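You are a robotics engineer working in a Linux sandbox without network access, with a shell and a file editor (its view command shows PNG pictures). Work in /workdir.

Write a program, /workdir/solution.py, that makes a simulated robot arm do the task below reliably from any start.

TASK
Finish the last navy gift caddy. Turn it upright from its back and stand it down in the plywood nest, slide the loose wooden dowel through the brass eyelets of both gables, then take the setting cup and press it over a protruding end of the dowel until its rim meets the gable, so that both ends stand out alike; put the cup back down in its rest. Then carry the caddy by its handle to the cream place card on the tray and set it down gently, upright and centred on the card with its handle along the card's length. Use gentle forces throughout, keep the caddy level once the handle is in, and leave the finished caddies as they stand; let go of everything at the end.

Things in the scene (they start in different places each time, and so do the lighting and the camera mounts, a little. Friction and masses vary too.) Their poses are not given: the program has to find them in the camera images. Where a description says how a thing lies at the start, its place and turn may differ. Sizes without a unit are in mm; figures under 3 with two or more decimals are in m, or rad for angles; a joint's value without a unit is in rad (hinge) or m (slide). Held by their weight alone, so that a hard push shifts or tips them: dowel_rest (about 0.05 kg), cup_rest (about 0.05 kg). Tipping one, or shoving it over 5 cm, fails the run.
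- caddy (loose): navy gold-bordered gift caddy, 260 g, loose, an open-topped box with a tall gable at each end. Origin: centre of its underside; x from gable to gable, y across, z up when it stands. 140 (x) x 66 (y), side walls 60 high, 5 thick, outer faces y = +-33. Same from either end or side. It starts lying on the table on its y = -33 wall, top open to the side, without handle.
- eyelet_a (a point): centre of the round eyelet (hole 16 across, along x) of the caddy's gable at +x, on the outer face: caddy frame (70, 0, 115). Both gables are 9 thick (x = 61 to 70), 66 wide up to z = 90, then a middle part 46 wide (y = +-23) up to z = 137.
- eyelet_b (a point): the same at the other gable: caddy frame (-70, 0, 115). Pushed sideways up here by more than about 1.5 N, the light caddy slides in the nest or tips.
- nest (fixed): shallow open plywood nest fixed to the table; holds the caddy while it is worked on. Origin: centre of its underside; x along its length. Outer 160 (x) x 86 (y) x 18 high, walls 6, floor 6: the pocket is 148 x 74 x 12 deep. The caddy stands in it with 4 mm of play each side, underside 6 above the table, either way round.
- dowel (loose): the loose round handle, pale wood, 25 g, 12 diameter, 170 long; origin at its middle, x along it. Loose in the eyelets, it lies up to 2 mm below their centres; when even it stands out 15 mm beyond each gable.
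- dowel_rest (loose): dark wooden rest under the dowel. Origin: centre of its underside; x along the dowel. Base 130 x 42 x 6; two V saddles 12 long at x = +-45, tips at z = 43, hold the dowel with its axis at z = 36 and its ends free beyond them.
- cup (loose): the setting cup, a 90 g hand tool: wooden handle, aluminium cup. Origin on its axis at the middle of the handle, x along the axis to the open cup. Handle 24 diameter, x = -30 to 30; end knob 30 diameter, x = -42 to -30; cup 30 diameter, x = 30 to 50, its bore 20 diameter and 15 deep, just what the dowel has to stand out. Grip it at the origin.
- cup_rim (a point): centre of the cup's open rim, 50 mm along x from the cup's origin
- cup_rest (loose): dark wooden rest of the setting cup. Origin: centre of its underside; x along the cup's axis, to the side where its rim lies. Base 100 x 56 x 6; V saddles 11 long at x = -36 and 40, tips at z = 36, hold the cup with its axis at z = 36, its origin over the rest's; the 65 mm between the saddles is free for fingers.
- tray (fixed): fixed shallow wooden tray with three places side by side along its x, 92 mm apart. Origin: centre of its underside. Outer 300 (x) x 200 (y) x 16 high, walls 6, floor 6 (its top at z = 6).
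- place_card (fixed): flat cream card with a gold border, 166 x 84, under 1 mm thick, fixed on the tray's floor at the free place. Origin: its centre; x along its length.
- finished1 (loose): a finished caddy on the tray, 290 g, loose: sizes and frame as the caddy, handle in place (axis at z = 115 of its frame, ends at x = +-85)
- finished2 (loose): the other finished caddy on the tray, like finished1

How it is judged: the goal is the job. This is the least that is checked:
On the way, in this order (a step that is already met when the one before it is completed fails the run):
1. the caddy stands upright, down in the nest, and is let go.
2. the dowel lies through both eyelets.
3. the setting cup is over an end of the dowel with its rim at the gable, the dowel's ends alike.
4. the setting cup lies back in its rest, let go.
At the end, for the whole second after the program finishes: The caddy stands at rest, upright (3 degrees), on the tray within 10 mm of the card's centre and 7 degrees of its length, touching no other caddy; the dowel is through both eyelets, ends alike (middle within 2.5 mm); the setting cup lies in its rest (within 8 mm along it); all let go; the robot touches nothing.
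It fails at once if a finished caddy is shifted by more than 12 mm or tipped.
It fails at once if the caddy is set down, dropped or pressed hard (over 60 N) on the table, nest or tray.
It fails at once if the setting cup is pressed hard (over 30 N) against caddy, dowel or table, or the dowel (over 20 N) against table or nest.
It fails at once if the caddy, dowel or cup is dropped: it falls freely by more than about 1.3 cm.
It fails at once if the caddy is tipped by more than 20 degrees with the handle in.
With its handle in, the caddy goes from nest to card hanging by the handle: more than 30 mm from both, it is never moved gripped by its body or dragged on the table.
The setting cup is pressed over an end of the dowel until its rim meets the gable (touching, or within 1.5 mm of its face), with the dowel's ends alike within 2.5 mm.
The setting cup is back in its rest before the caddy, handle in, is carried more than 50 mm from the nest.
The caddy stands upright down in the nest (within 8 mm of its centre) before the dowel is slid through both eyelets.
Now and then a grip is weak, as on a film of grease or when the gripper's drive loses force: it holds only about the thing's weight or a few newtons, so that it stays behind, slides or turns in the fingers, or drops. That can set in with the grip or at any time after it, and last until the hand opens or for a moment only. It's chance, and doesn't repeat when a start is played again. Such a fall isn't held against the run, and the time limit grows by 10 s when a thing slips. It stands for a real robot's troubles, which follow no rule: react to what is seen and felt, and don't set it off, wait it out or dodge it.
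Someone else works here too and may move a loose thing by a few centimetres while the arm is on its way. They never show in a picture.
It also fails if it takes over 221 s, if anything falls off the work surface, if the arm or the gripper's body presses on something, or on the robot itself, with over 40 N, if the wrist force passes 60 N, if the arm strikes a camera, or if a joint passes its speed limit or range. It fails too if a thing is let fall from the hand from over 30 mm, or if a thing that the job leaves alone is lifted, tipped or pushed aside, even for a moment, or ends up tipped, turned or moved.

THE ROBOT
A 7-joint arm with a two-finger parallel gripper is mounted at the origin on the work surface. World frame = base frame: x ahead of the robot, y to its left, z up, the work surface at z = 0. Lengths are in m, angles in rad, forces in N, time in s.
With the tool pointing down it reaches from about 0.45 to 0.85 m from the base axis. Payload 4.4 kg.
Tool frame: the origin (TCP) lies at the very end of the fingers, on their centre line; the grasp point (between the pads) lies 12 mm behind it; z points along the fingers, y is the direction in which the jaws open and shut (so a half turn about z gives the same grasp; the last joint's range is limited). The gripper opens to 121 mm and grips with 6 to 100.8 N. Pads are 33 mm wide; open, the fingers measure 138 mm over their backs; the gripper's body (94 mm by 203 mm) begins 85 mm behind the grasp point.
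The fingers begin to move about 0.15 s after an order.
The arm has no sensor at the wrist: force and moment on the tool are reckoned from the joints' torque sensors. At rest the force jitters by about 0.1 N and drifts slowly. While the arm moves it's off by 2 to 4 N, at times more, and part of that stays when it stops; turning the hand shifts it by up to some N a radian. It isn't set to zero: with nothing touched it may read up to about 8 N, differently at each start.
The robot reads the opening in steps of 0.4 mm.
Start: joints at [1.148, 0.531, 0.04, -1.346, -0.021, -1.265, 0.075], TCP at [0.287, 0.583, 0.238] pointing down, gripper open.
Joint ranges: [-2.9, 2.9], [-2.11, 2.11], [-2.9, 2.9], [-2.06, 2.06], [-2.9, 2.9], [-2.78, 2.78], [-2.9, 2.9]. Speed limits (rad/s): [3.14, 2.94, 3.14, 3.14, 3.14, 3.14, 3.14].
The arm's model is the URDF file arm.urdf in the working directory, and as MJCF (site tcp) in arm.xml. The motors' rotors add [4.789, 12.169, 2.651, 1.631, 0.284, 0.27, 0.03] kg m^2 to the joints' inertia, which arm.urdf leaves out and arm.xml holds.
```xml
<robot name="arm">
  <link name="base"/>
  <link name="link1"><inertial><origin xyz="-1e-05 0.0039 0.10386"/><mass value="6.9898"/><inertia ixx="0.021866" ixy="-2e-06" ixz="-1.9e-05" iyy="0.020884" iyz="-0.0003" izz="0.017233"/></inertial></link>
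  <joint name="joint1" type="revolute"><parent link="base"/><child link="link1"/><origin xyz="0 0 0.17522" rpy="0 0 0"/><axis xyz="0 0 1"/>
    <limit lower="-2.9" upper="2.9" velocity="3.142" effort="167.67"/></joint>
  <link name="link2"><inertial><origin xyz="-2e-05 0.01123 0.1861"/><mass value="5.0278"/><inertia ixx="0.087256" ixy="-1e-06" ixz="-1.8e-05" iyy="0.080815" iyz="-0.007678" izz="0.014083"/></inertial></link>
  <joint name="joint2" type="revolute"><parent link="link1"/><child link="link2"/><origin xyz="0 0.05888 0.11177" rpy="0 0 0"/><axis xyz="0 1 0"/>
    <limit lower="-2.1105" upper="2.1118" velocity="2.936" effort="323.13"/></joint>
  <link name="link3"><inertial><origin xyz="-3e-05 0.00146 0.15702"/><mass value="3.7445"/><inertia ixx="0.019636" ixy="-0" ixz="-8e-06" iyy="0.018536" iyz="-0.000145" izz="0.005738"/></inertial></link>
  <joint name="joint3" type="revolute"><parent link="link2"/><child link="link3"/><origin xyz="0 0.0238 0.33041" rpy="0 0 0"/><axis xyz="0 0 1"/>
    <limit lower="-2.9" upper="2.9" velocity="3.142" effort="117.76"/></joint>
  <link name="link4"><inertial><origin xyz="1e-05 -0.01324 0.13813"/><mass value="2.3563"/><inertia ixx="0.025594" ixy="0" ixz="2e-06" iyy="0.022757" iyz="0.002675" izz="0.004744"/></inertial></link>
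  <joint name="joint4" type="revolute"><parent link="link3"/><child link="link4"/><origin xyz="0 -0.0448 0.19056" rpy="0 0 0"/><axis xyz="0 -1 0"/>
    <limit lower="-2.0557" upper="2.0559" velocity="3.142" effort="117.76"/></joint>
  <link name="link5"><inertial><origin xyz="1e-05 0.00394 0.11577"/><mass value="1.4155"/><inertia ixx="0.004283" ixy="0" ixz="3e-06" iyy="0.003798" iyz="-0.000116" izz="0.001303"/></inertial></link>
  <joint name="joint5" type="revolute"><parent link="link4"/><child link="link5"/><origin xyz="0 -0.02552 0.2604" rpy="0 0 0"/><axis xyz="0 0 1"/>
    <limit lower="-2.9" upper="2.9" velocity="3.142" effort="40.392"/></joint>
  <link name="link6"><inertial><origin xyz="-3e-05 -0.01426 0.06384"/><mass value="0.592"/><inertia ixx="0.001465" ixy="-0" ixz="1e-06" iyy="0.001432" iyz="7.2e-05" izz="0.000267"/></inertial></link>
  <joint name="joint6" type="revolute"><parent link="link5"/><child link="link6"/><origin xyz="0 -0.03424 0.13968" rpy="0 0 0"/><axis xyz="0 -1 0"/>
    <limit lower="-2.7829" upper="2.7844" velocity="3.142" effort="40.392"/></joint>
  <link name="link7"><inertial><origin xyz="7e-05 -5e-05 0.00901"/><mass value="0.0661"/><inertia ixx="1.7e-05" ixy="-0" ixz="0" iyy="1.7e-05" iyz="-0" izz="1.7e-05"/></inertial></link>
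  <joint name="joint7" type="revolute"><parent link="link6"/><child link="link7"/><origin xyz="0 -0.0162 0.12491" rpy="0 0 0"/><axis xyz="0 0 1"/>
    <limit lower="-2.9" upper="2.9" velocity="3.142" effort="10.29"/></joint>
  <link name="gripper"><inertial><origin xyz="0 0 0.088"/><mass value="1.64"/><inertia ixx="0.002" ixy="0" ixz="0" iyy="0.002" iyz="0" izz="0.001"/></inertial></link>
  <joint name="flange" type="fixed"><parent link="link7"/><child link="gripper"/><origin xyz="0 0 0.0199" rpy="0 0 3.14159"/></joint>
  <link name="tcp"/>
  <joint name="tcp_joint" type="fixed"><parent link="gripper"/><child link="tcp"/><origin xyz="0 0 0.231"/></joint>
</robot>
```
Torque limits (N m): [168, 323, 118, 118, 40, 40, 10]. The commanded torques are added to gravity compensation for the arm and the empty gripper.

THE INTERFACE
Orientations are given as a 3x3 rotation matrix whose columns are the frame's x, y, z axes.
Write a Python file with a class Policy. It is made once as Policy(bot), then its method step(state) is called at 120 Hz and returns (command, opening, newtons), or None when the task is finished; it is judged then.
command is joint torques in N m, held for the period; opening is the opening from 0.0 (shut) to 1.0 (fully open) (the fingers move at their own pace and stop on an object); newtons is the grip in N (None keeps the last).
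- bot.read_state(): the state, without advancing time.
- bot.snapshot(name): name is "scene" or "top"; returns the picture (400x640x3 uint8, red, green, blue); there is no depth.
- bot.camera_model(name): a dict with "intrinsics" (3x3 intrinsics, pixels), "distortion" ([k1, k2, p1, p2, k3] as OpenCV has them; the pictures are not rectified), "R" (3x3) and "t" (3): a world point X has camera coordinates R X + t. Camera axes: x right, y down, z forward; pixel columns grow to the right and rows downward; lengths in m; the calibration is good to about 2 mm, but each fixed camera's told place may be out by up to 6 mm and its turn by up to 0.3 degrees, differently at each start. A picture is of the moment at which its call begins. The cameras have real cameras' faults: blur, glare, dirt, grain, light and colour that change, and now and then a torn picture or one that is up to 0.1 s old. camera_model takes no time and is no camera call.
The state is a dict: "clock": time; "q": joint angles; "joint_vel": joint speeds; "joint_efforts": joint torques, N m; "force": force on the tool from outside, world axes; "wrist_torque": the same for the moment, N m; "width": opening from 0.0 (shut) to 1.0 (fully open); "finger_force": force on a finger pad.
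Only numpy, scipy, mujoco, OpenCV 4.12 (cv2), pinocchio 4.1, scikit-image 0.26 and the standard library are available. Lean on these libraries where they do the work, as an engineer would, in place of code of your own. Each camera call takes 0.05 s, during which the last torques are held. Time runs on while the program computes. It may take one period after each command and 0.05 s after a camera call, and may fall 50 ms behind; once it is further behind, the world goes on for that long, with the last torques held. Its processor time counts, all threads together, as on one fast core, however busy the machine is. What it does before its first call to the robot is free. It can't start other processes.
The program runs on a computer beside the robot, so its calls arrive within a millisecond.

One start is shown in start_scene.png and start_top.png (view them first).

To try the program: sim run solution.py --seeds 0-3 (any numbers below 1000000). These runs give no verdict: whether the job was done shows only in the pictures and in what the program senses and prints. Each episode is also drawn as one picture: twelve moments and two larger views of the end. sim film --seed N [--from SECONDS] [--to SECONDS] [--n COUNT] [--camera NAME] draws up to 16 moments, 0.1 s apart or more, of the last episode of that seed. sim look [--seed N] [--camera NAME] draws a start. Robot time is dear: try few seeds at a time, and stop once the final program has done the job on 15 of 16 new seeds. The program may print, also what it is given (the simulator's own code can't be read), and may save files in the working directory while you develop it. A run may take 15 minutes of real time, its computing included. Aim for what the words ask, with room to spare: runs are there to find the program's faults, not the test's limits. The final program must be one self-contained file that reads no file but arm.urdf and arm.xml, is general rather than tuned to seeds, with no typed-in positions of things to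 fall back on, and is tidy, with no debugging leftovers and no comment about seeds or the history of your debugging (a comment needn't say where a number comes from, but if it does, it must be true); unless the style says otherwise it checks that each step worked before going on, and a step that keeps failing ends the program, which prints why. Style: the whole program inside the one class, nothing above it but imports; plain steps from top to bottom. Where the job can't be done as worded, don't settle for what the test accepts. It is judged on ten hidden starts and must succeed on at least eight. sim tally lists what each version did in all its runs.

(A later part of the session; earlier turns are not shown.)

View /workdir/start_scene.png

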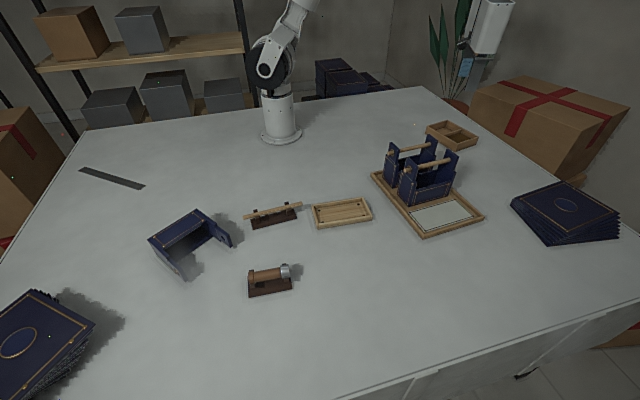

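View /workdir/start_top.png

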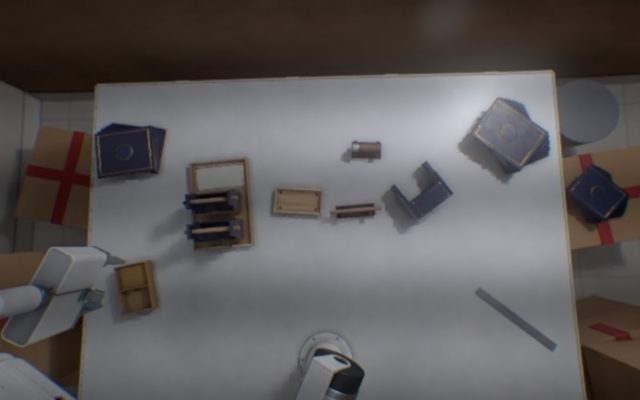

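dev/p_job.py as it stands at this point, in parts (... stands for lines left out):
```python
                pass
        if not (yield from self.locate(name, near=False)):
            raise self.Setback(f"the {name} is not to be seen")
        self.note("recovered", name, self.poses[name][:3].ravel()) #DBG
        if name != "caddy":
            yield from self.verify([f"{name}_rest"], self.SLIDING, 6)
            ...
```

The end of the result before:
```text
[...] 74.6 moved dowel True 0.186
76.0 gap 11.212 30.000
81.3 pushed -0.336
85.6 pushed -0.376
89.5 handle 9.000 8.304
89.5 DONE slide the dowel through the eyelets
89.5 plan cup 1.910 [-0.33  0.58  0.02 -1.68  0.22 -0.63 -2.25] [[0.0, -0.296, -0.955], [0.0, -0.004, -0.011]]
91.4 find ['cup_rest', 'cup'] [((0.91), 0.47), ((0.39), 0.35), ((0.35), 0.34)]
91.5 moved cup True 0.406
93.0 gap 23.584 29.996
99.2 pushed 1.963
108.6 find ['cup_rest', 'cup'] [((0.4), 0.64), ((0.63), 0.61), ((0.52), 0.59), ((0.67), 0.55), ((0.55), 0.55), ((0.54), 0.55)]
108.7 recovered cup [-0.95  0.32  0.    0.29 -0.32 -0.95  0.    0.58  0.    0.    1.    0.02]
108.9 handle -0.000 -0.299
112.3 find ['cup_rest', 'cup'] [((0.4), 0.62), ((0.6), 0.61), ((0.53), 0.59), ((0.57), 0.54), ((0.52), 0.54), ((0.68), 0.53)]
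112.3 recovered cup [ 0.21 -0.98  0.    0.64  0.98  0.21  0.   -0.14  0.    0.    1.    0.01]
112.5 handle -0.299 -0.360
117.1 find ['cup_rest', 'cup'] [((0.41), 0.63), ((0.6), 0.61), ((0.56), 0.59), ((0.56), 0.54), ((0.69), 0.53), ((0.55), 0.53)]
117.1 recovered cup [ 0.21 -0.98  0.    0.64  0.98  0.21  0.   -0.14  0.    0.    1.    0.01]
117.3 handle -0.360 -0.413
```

```bash
cd /workdir; cat > dev/x.py <<'E'
from rl import *
T=[]
for k,t,n in [('199475',42,'caddy'),('902201',104.8,'caddy'),('902201',101,'caddy'),('361964',116,'cup'),('361964',104,'cup')]:
    D=load(k); p=at(D,t); T+=[tile(p,n,c,span=.4) for c in p.CAMERAS]
sheet(T)
E
python dev/x.py
```

View /tmp/m.png

View /workdir/pics/part_0_0.png

View /tmp/p.png

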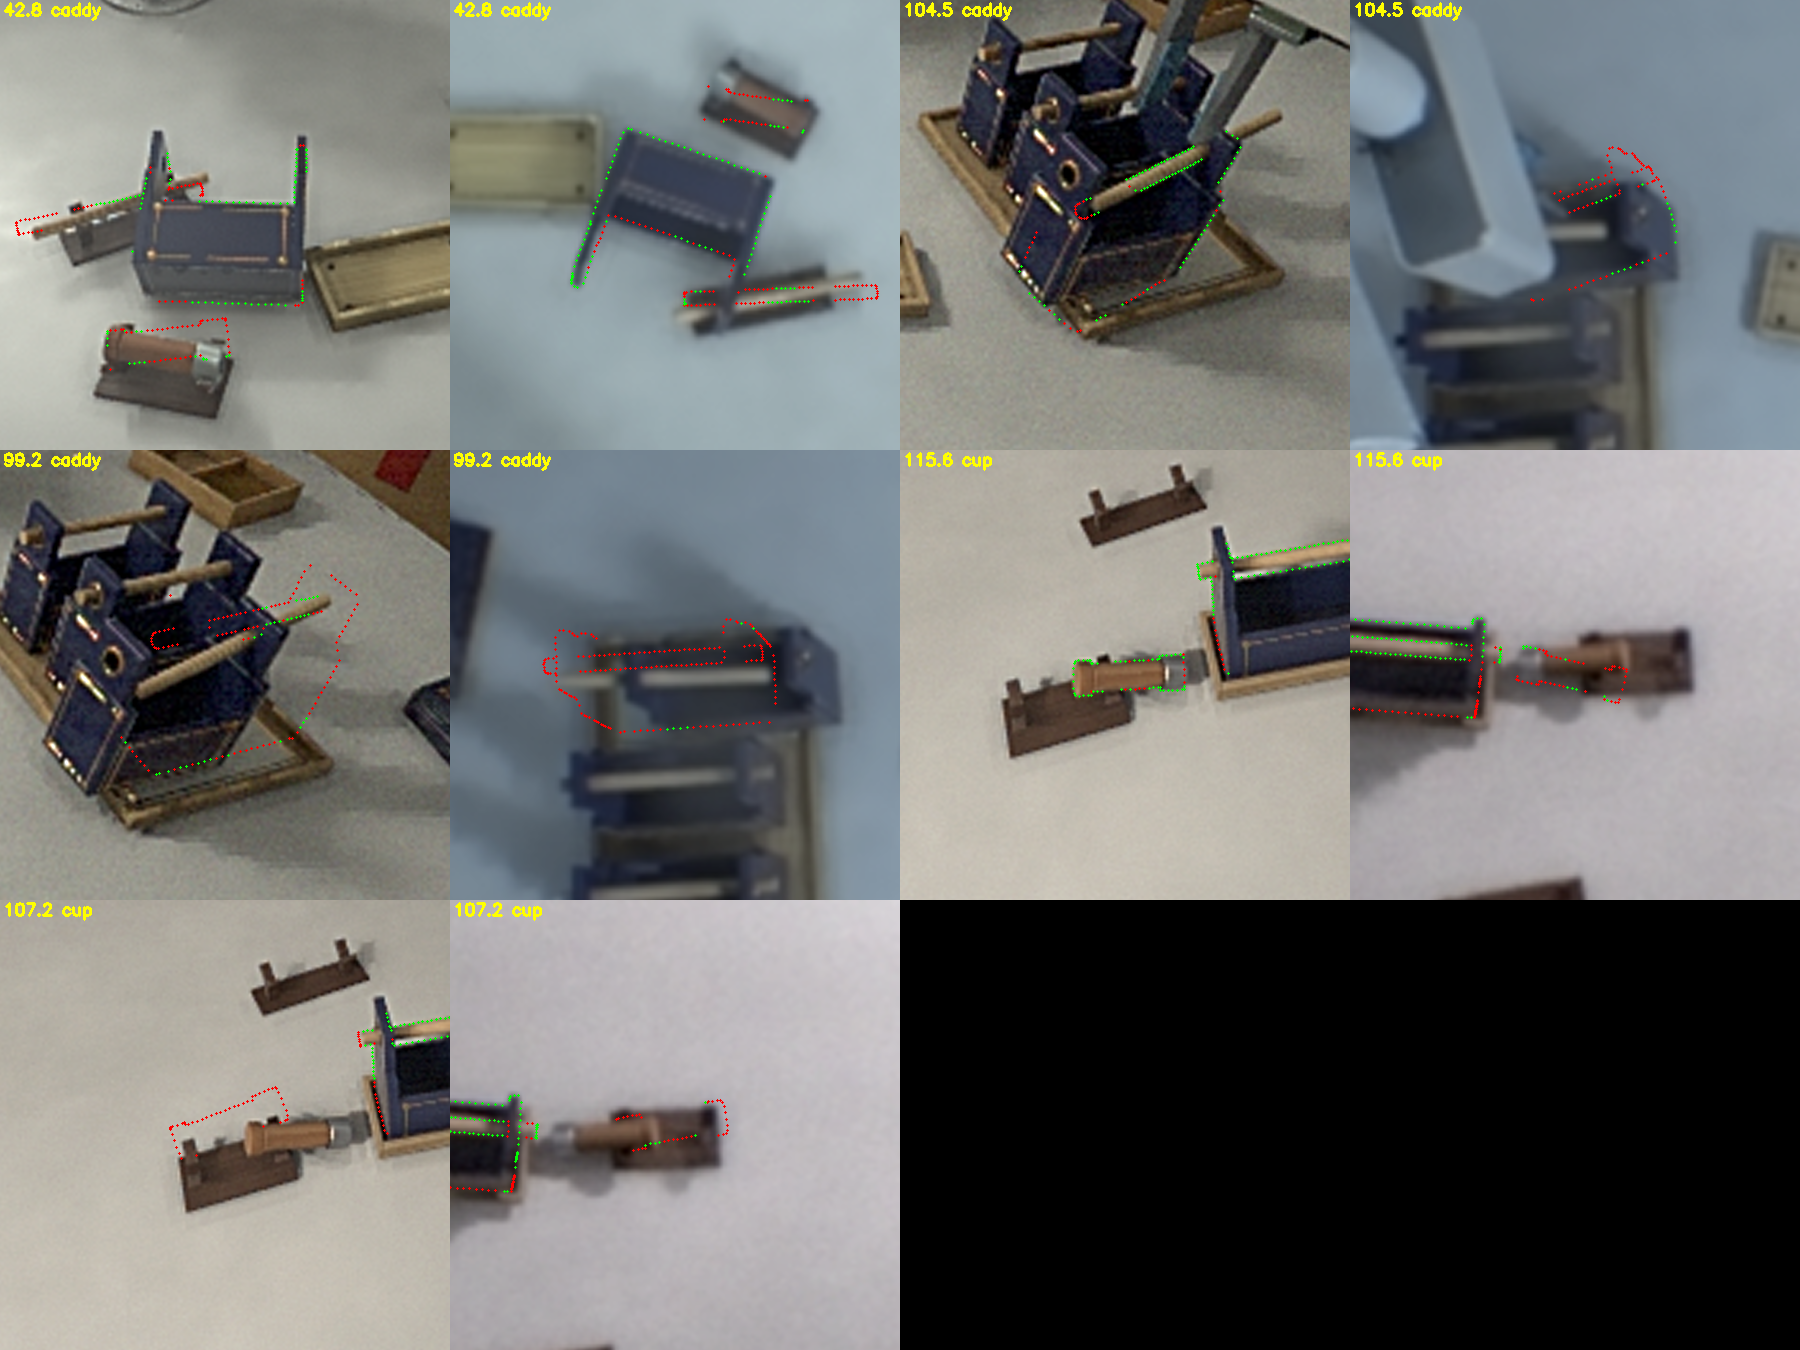

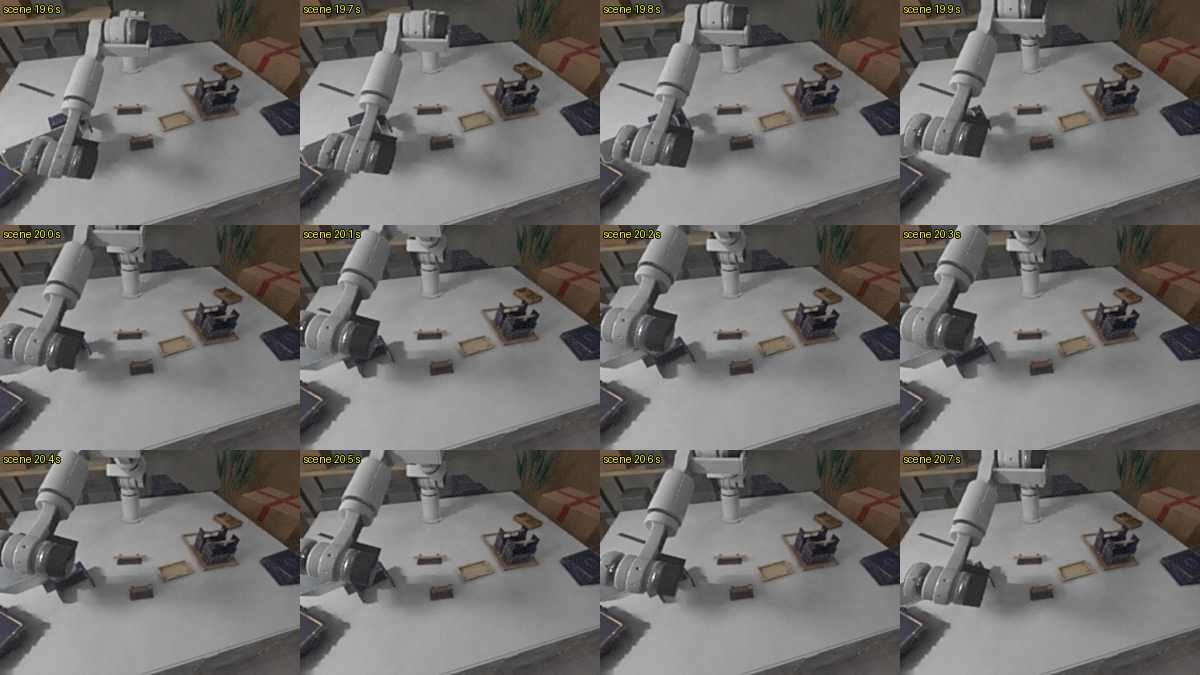

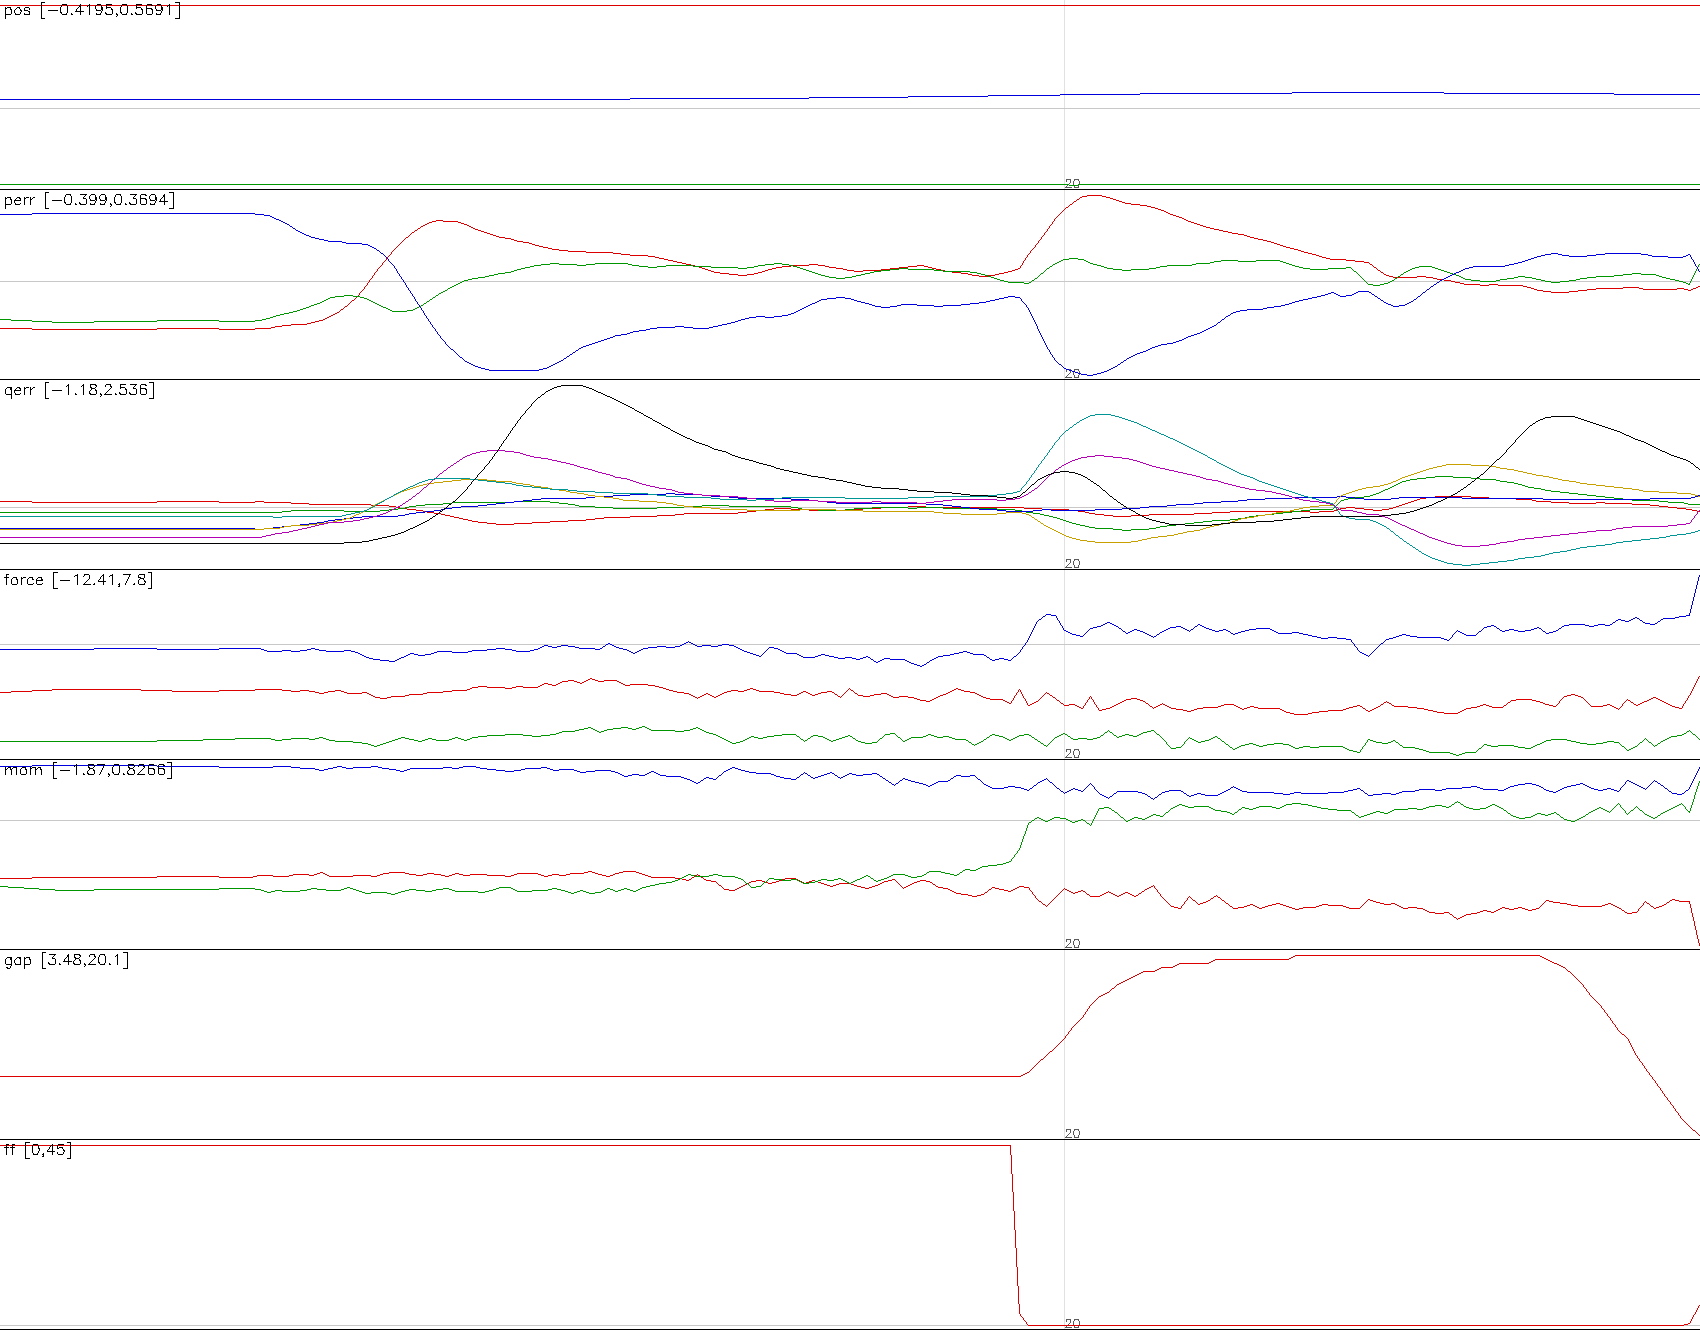

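```bash
cd /workdir/dev; python - <<'E'
from ed import F
o=F('motion')
o.between("    def slipping","    def feel",'''    def slipping(self):
        """Whether a held thing is gone or, while its grip is watched, the fingers lose their force or their gap."""
        if self.gripped_gap is None:
            return bool(self.held) and self.gap() < 0.004
        return abs(self.gap() - self.gripped_gap) > 0.0015 or self.state["finger_force"] < 0.5 * self.newtons

    def follow(self, path, speed, newtons):
        """Follows joint angles smoothly, the tool at up to a speed; stops and returns False on meeting a force."""
        distance, angle = np.linalg.norm(self.twist(self.hand(path[0]), self.hand(path[-1])).reshape(2, 3), axis=1)
        sweeps = np.linalg.norm(np.diff(path, axis=0) / self.JOINT_SPEEDS, axis=1)
        times = np.r_[0, np.cumsum(np.hypot(sweeps, distance / speed / len(sweeps)) + 1e-6)]
        duration = max(1.875 * times[-1], np.sqrt(5 * distance), np.sqrt(2 * sweeps.sum()), 0.35)
        spline = CubicSpline(times / times[-1], path)
        resting, limit = self.force.copy(), newtons + 10 * angle  # turning the hand shifts the force reading
        for share in np.linspace(0, 1, round(duration / self.PERIOD) + 1):
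            if self.slipping():
                yield from self.brake(4)
                raise self.Setback(f"the {next(iter(self.held))} slipped in the fingers")
            if max(np.linalg.norm(self.force - resting), np.linalg.norm(self.state["force"] - resting) - 4) > limit:
                yield from self.brake(12)
                return False
            along = share ** 3 * (10 - 15 * share + 6 * share ** 2)
            rate = 30 * (share * (1 - share)) ** 2 / duration
            gain = 60 * share * (1 - share) * (1 - 2 * share) / duration ** 2
            self.target, self.speed = spline(along), spline(along, 1) * rate
            self.acceleration = spline(along, 2) * rate ** 2 + spline(along, 1) * gain
            yield
        return True

    def brake(self, deceleration):
        """Stops the arm without pushing on against what it may have met."""
        start = self.state["joint_vel"].copy()
        duration = abs(start).max() / deceleration
        for elapsed in np.arange(0, duration, self.PERIOD):
            self.target, self.speed = self.state["q"].copy(), start * (1 - elapsed / duration)
            self.acceleration = -start / max(duration, 2 * self.PERIOD)
            yield
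        self.target = self.state["q"].copy()

''')
j=F('job')
j.between("    def put_back","    def way_to_table",'''    def put_back(self):
        """Takes what slips in the hand to a safe place, lowers it until it rests and lets go."""
        name = next(iter(self.held))
        self.gripped_gap = None
        *stops, last = self.way_back
        level = name == "dowel"
        with contextlib.suppress(self.Setback):  # it may fall out on the way
            while stops and (yield from self.feel(stops.pop(0), 0.1, 6)):
                if level and stops and not (yield from self.sits_well(name)):
                    level, self.newtons = False, 6
                    *stops, last = self.way_to_table() or [*stops, last]
            if not stops:
                yield from self.feel(self.raised(last, np.clip(self.hand()[2, 3] - last[2, 3], 0, 0.014)), 0.05, 6)
        with contextlib.suppress(self.Setback):
            for newtons in (self.newtons, 6):  # loosely held, it settles flat
                self.newtons = newtons
                yield from self.feel(self.raised(self.hand(), min(0, last[2, 3] - self.hand()[2, 3])), 0.02, 4.5)
        yield from self.release(name)

''')
j.between("    def layouts","    # ---",'''    def layouts(self, name):
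        """The ways in which a loose thing may rest, flat or propped on something, the way it starts first."""
        if name == "dowel":
            fallen = [self.frame(z=0.006), self.frame(z=0.02, pitch=0.16)]
        elif name == "cup":
            fallen = [self.frame(z=0.017), self.frame(z=0.032, pitch=0.3), self.frame(z=0.032, pitch=-0.3)]
        else:
            standing = [self.frame(z=self.FLOOR), self.frame(), self.frame(z=0.011, roll=0.2), self.frame(z=0.01, pitch=0.09)]
            if self.threaded:
                return [{name: pose, "dowel": pose @ self.frame(z=self.HANDLE)} for pose in standing]
            lying = [self.frame(y=0.05, z=0.033, roll=np.pi / 2), self.frame(x=-0.05, z=0.07, pitch=np.pi / 2)]
            return [{name: pose} for pose in lying + standing]
        return [{f"{name}_rest": np.eye(4), name: self.frame(z=0.036)}] + [{name: pose} for pose in fallen]

    def middle(self, name):
        """The point of the table under a thing's middle."""
        return self.frame(*self.transform(self.poses[name], [0, 0, 0.05 * (name == "caddy")])[:2])

    def locate(self, name):
        """Whether a loose thing is found in the view, resting as before near where it was."""
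        parts = self.load(name)
        if name != "caddy" and self.in_rest(name):
            parts.insert(0, f"{name}_rest")
        middle = self.middle(name)
        found = yield from self.find([{part: np.linalg.inv(middle) @ self.poses[part] for part in parts}], middle, 0.06)
        if found and name == "dowel":
            yield from self.fit([name], [self.along(self.poses[name], 0.005)])
        return found

    def locate_fallen(self, name):
        """Finds a thing that may have fallen, however it has come to rest."""
        if not (yield from self.find(self.layouts(name), self.middle(name), 0.3, self.TUMBLING)):
            raise self.Setback(f"the {name} is not to be seen")
        pose = self.poses[name]
        flat = min((layout[name] for layout in self.layouts(name)),
                   key=lambda flat: abs(flat[2, 3] - pose[2, 3]) + 0.1 * np.linalg.norm(flat[2, :3] - pose[2, :3]))
        self.note("recovered", name, self.poses[name][:3].ravel()) #DBG

''')
j.rep('''    def cup_in_rest(self):
        cup, rest = self.poses["cup"], self.poses["cup_rest"]
        return cup[:3, 0] @ rest[:3, 0] > 0.99 and np.linalg.norm(self.offset(rest, cup) - [0, 0, 0.036]) < 0.005
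''','''    def in_rest(self, name):
        rod, rest = self.poses[name], self.poses[f"{name}_rest"]
        along, across, height = abs(self.offset(rest, rod) - [0, 0, 0.036])
        return rod[:3, 0] @ rest[:3, 0] > 0.99 and max(across, height) < 0.004 and along < (0.005 if name == "cup" else 0.03)
''')
j.t=j.t.replace("self.cup_in_rest()",'self.in_rest("cup")'); j.save()
j.between('        pose = self.poses[name]\n        flat','        self.note("recovered"','')
j.between('        if not (yield from self.locate(name, near=False)):',None,'''        yield from self.locate_fallen(name)
        if name != "caddy":
            if not (yield from self.verify([f"{name}_rest"], self.SLIDING, 4)):
                yield from self.find([{f"{name}_rest": np.eye(4)}], self.poses[f"{name}_rest"], 0.06)
            yield from self.verify(self.load("caddy"), self.SLIDING, 6)
        elif not self.threaded:
            yield from self.locate("dowel")
            yield from self.locate("cup")
        if self.threaded:
            yield from self.measure_handle()
''')
j.rep('self.poses["cup_rest"])\n            seat','self.poses["cup_rest"], 0.06)\n            seat')
j.rep('''            if not (yield from self.locate("cup")) or not self.in_rest("cup"):''','''            if not (yield from self.verify(["cup"], self.SLIDING, 2, visible=True)) or not self.in_rest("cup"):''')
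j.between("    def caddy_options","    def rolled",'''    def caddy_options(self):
        """To the nest at once or, after an awkward fall, first back to where it lay at the start."""
        caddy = self.poses["caddy"]
        seats = [(self.poses["nest"] @ self.frame(z=self.FLOOR, yaw=turn), 0) for turn in (0, np.pi)]
        if self.apart(caddy, self.caddy_start) > 0.03:
            seats += [(self.caddy_start @ self.frame(yaw=turn), 8) for turn in (0, np.pi)]
        for (seat, penalty), side, lean, flip in itertools.product(
                seats, (-1, 1), np.radians([0, 30, -30, 40, -40, 50, -50, 60, -60, 90, -90, 110, -110]), (0, np.pi)):
            grasp = (self.frame(x=side * (self.GABLE - 0.0045), z=0.088, roll=lean)
                     @ self.frame(z=-0.012, roll=np.pi, yaw=np.pi / 2 + flip))
            start, end = caddy @ grasp, self.raised(seat @ grasp, 0.035)
            if start[2, 2] > (0.1 if abs(caddy[2, 0]) > 0.9 else -0.45) or end[2, 2] > -0.45:
                continue
            # With the tool pointing down, it is swung round over its own place and then taken across.
            hanging = [self.frame(*pose[:2, 3], 0.155, roll=np.pi, yaw=np.arctan2(pose[1, 1], pose[0, 1]) + np.pi / 2)
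                       @ np.linalg.inv(grasp) for pose in (start, end)]
            swung = hanging[1].copy()
            swung[:2, 3] = hanging[0][:2, 3]
            yield (grasp, [self.raised(caddy, 0.025), hanging[0], swung, hanging[1], self.raised(seat, 0.035), seat],
                   penalty + sum(2 * (1 - pose[2, 2] ** 2) ** 2 for pose in (start, end)))

''')
j.rep('''        yield from self.fit(["dowel"], [self.along(self.poses["dowel"], 0.005)])

    def stand''','''        yield from self.fit(["dowel"], [self.along(self.poses["dowel"], 0.005)])
        self.caddy_start = self.poses["caddy"]

    def stand''')
j.rep('''        for first, second, height, flip in itertools.product((0.3, 0, -0.25), (0.3, 0.15, 0, -0.2), (0.08, 0.17), (0, np.pi)):''','''        for first, second, height, flip, x in itertools.product(
                (0.3, 0, -0.25), (0.3, 0.15, 0, -0.2), (0.08, 0.17), (0, np.pi), self.CUP_GRIPS):''')
j.rep("self.frame(x=-self.GABLE - 0.05 - x), second) @ np.linalg.inv(turned)\n                             for x in (0.04, 0))","self.frame(x=-self.GABLE - 0.05 - back), second) @ np.linalg.inv(turned)\n                             for back in (0.04, 0))")
j.rep("self.rod_grasp(cup, 0, flip), self.approach(cup, start, height) + [seated],\n                   10 * height + 3 * (0.6 - first - second))","self.rod_grasp(cup, x, flip), self.approach(cup, start, height) + [seated],\n                   10 * height + 3 * (0.6 - first - second) + 400 * abs(x))")
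j.rep("for lean, height, flip in itertools.product((0, -0.25), (0.08, 0.17), (0, np.pi)):","for lean, height, flip, x in itertools.product((0, -0.25, 0.25), (0.08, 0.17), (0, np.pi), self.CUP_GRIPS):")
j.rep("self.rod_grasp(cup, 0, flip), route, 10 * height - lean","self.rod_grasp(cup, x, flip), route, 10 * height + abs(lean) + 400 * abs(x)")
j.rep("(0.032, 0.065, 0.16)","(0.043, 0.07, 0.16)")
j.rep('self.carry("caddy", gate, 0.2)','self.carry("caddy", gate, 0.15)')
j.rep('above, 0.2, way_on','above, 0.15, way_on')
h=F('head')
h.rep("import itertools","import contextlib\nimport itertools")
h.rep("    FLOOR =","    TUMBLING = np.diag([0.01, 0.01, 0.005, 0.1, 0.1, 0.1])\n    CUP_GRIPS = (0, -0.012, 0.012)  # along the handle: its middle, unless a fall has put something in the way\n    FLOOR =")
h.rep("self.view = self.overview = None","self.view = self.overview = self.caddy_start = None")
v=F('vision')
v.rep("def search(self, layout, evidence, near):","def search(self, layout, evidence, near, radius):")
v.rep('''within the arm's reach or near a pose."""''','''around a pose or anywhere within reach.

        Within a small radius it is taken to point about as that pose does.
        """''')
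v.rep("(near[:2, 3] - 0.06, near[:2, 3] + 0.061)","(near[:2, 3] - radius, near[:2, 3] + radius)")
v.rep("if near is None else\n","if radius > 0.1 else\n")
v.rep('''j:j + len(ys)]
            yield
''','''j:j + len(ys)]
            if yaw in yaws[::3]:
                yield
''')
v.rep("near=None, calibrate","near=None, radius=1.0, freedom=SLIDING, calibrate")
v.rep("evidence, near)):","evidence, near, radius)):")
v.rep('''                share = np.nan_to_num((yield from self.fit(list(poses), self.SLIDING, calibrate))[0])
''','''                share = np.nan_to_num((yield from self.fit(list(poses), self.SLIDING, calibrate))[0])
                if tumbled and share < 0.85:
                    flat = dict(self.poses)
                    freed = (yield from self.fit(list(poses), self.TUMBLING))[0] - 0.05
                    share, self.poses = (freed, self.poses) if freed > share else (share, flat)
''')
v.rep("freedom=SLIDING, calibrate","tumbled=False, calibrate")
v.rep("candidates[:6]","candidates[:12]")
v.rep("if share < 0.5 or merit < 0.8:","if share < (0.6 if tumbled else 0.5) or merit < 0.8:")
j=F('job'); j.rep("0.3, self.TUMBLING)","0.3, tumbled=True)")
E
python build.py; cat > x.py <<'E'
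from rl import *
import time
T=[]
Policy.note=lambda s,*a:print('  ',*a) if a[0]!='fit' else None
for k,t,n in [('199475',32,'caddy'),('902201',101,'caddy'),('361964',107,'cup'),('361964',66,'dowel'),('902201',44,'dowel'),('649311',116,'caddy'),('649311',50,'dowel')]:
    D=load(k); p=at(D,t); p.caddy_start=at(D,12).poses['caddy']; p.threaded=p.t>90; print(k,p.t); t0=time.process_time()
    try:
        run(p.locate_fallen(n))
        if k=='199475': run(p.locate('dowel')); run(p.locate('cup'))
        run(p.choose(n,{'caddy':p.handle_options if p.threaded else p.caddy_options,'cup':p.cup_options,'dowel':p.dowel_options}[n](),p.OPEN_GAP[n]))
    except p.Setback as e: print(e)
    print(time.process_time()-t0)
    T+=[tile(p,n,c,span=.4) for c in p.CAMERAS]
sheet(T)
E
OMP_NUM_THREADS=1 python x.py | sed 's/np.float64//g'
```

View /tmp/m.png

```text
199475 32.4
   find ['caddy'] [((0.87), 0.75), ((0.79), 0.74), ((0.72), 0.73), ((0.72), 0.72), ((0.75), 0.72), ((0.72), 0.68), ((0.66), 0.66), ((0.31), 0.62), ((0.38), 0.6), ((0.34), 0.6)]
   recovered caddy [-0.35  0.   -0.94  0.6  -0.94 -0.    0.35 -0.07 -0.    1.    0.    0.03]
   find ['dowel_rest', 'dowel'] [((0.95), 0.46), ((0.63), 0.38), ((0.58), 0.35)]
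   find ['cup_rest', 'cup'] [((0.89), 0.63)]
there is no clear way to move the caddy
1.0867581240000002
902201 99.2167
   find ['caddy', 'dowel'] [((0.54), 0.46), ((0.48), 0.46), ((0.52), 0.44), ((0.47), 0.43), ((0.54), 0.43), ((0.37), 0.41), ((0.4), 0.41), ((0.54), 0.4), ((0.52), 0.39), ((0.37), 0.39), ((0.4), 0.39), ((0.28), 0.38)]
the caddy is not to be seen
1.0005790549999998
361964 107.1583
   find ['cup_rest', 'cup'] [((0.57), 0.8), ((0.74), 0.8), ((0.46), 0.71), ((0.52), 0.67)]
   recovered cup [-0.01 -1.   -0.    0.65  0.96 -0.02  0.3  -0.14 -0.3  -0.    0.96  0.03]
there is no clear way to move the cup
2.9215236279999997
361964 65.7167
   find ['dowel_rest', 'dowel'] [((0.91), 0.73), ((0.79), 0.6), ((0.82), 0.59)]
   recovered dowel [ 0.13 -0.99  0.    0.57  0.99  0.13  0.   -0.15  0.    0.    1.    0.01]
   plan dowel 9.16 [-0.32  0.62 -0.01 -1.66  0.01 -0.86 -1.77] [[0.0, -0.0, -1.0], [-0.079, 0.0, -0.005]]
1.5185816330000002
902201 43.825
   find ['dowel_rest', 'dowel'] [((0.92), 0.6), ((0.84), 0.51), ((0.85), 0.48), ((0.75), 0.47)]
   recovered dowel [-0.24  0.97  0.    0.54 -0.97 -0.24  0.   -0.1   0.    0.    1.    0.01]
   plan dowel 9.73 [ 0.11  0.71 -0.58 -1.69  0.48 -0.88  1.14] [[-0.0, -0.0, -1.0], [0.08, -0.0, -0.005]]
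1.3566177909999997
649311 115.925
   find ['caddy', 'dowel'] [((0.93), 0.49), ((0.85), 0.49), ((0.86), 0.46), ((0.88), 0.44), ((0.67), 0.41), ((0.88), 0.36), ((0.91), 0.35)]
   recovered caddy [-0.17 -0.99  0.    0.62  0.99 -0.17  0.    0.08  0.    0.    1.    0.01]
   plan caddy 1.82 [ 0.2   0.54 -0.   -1.52  0.   -1.09  1.6 ] [[0.0, 0.0, -1.0], [-0.0, 0.0, 0.093]]
0.6608890020000011
649311 50.5083
   find ['dowel_rest', 'dowel'] [((0.82), 0.77), ((0.71), 0.66), ((0.77), 0.63)]
   recovered dowel [ 0.14 -0.99  0.    0.47  0.99  0.14  0.   -0.11  0.    0.    1.    0.04]
   plan dowel 5.39 [-0.27  0.56 -0.02 -1.73 -0.03 -1.09  1.44] [[0.0, 0.247, -0.969], [-0.079, 0.003, -0.012]]
1.1577016029999996
```

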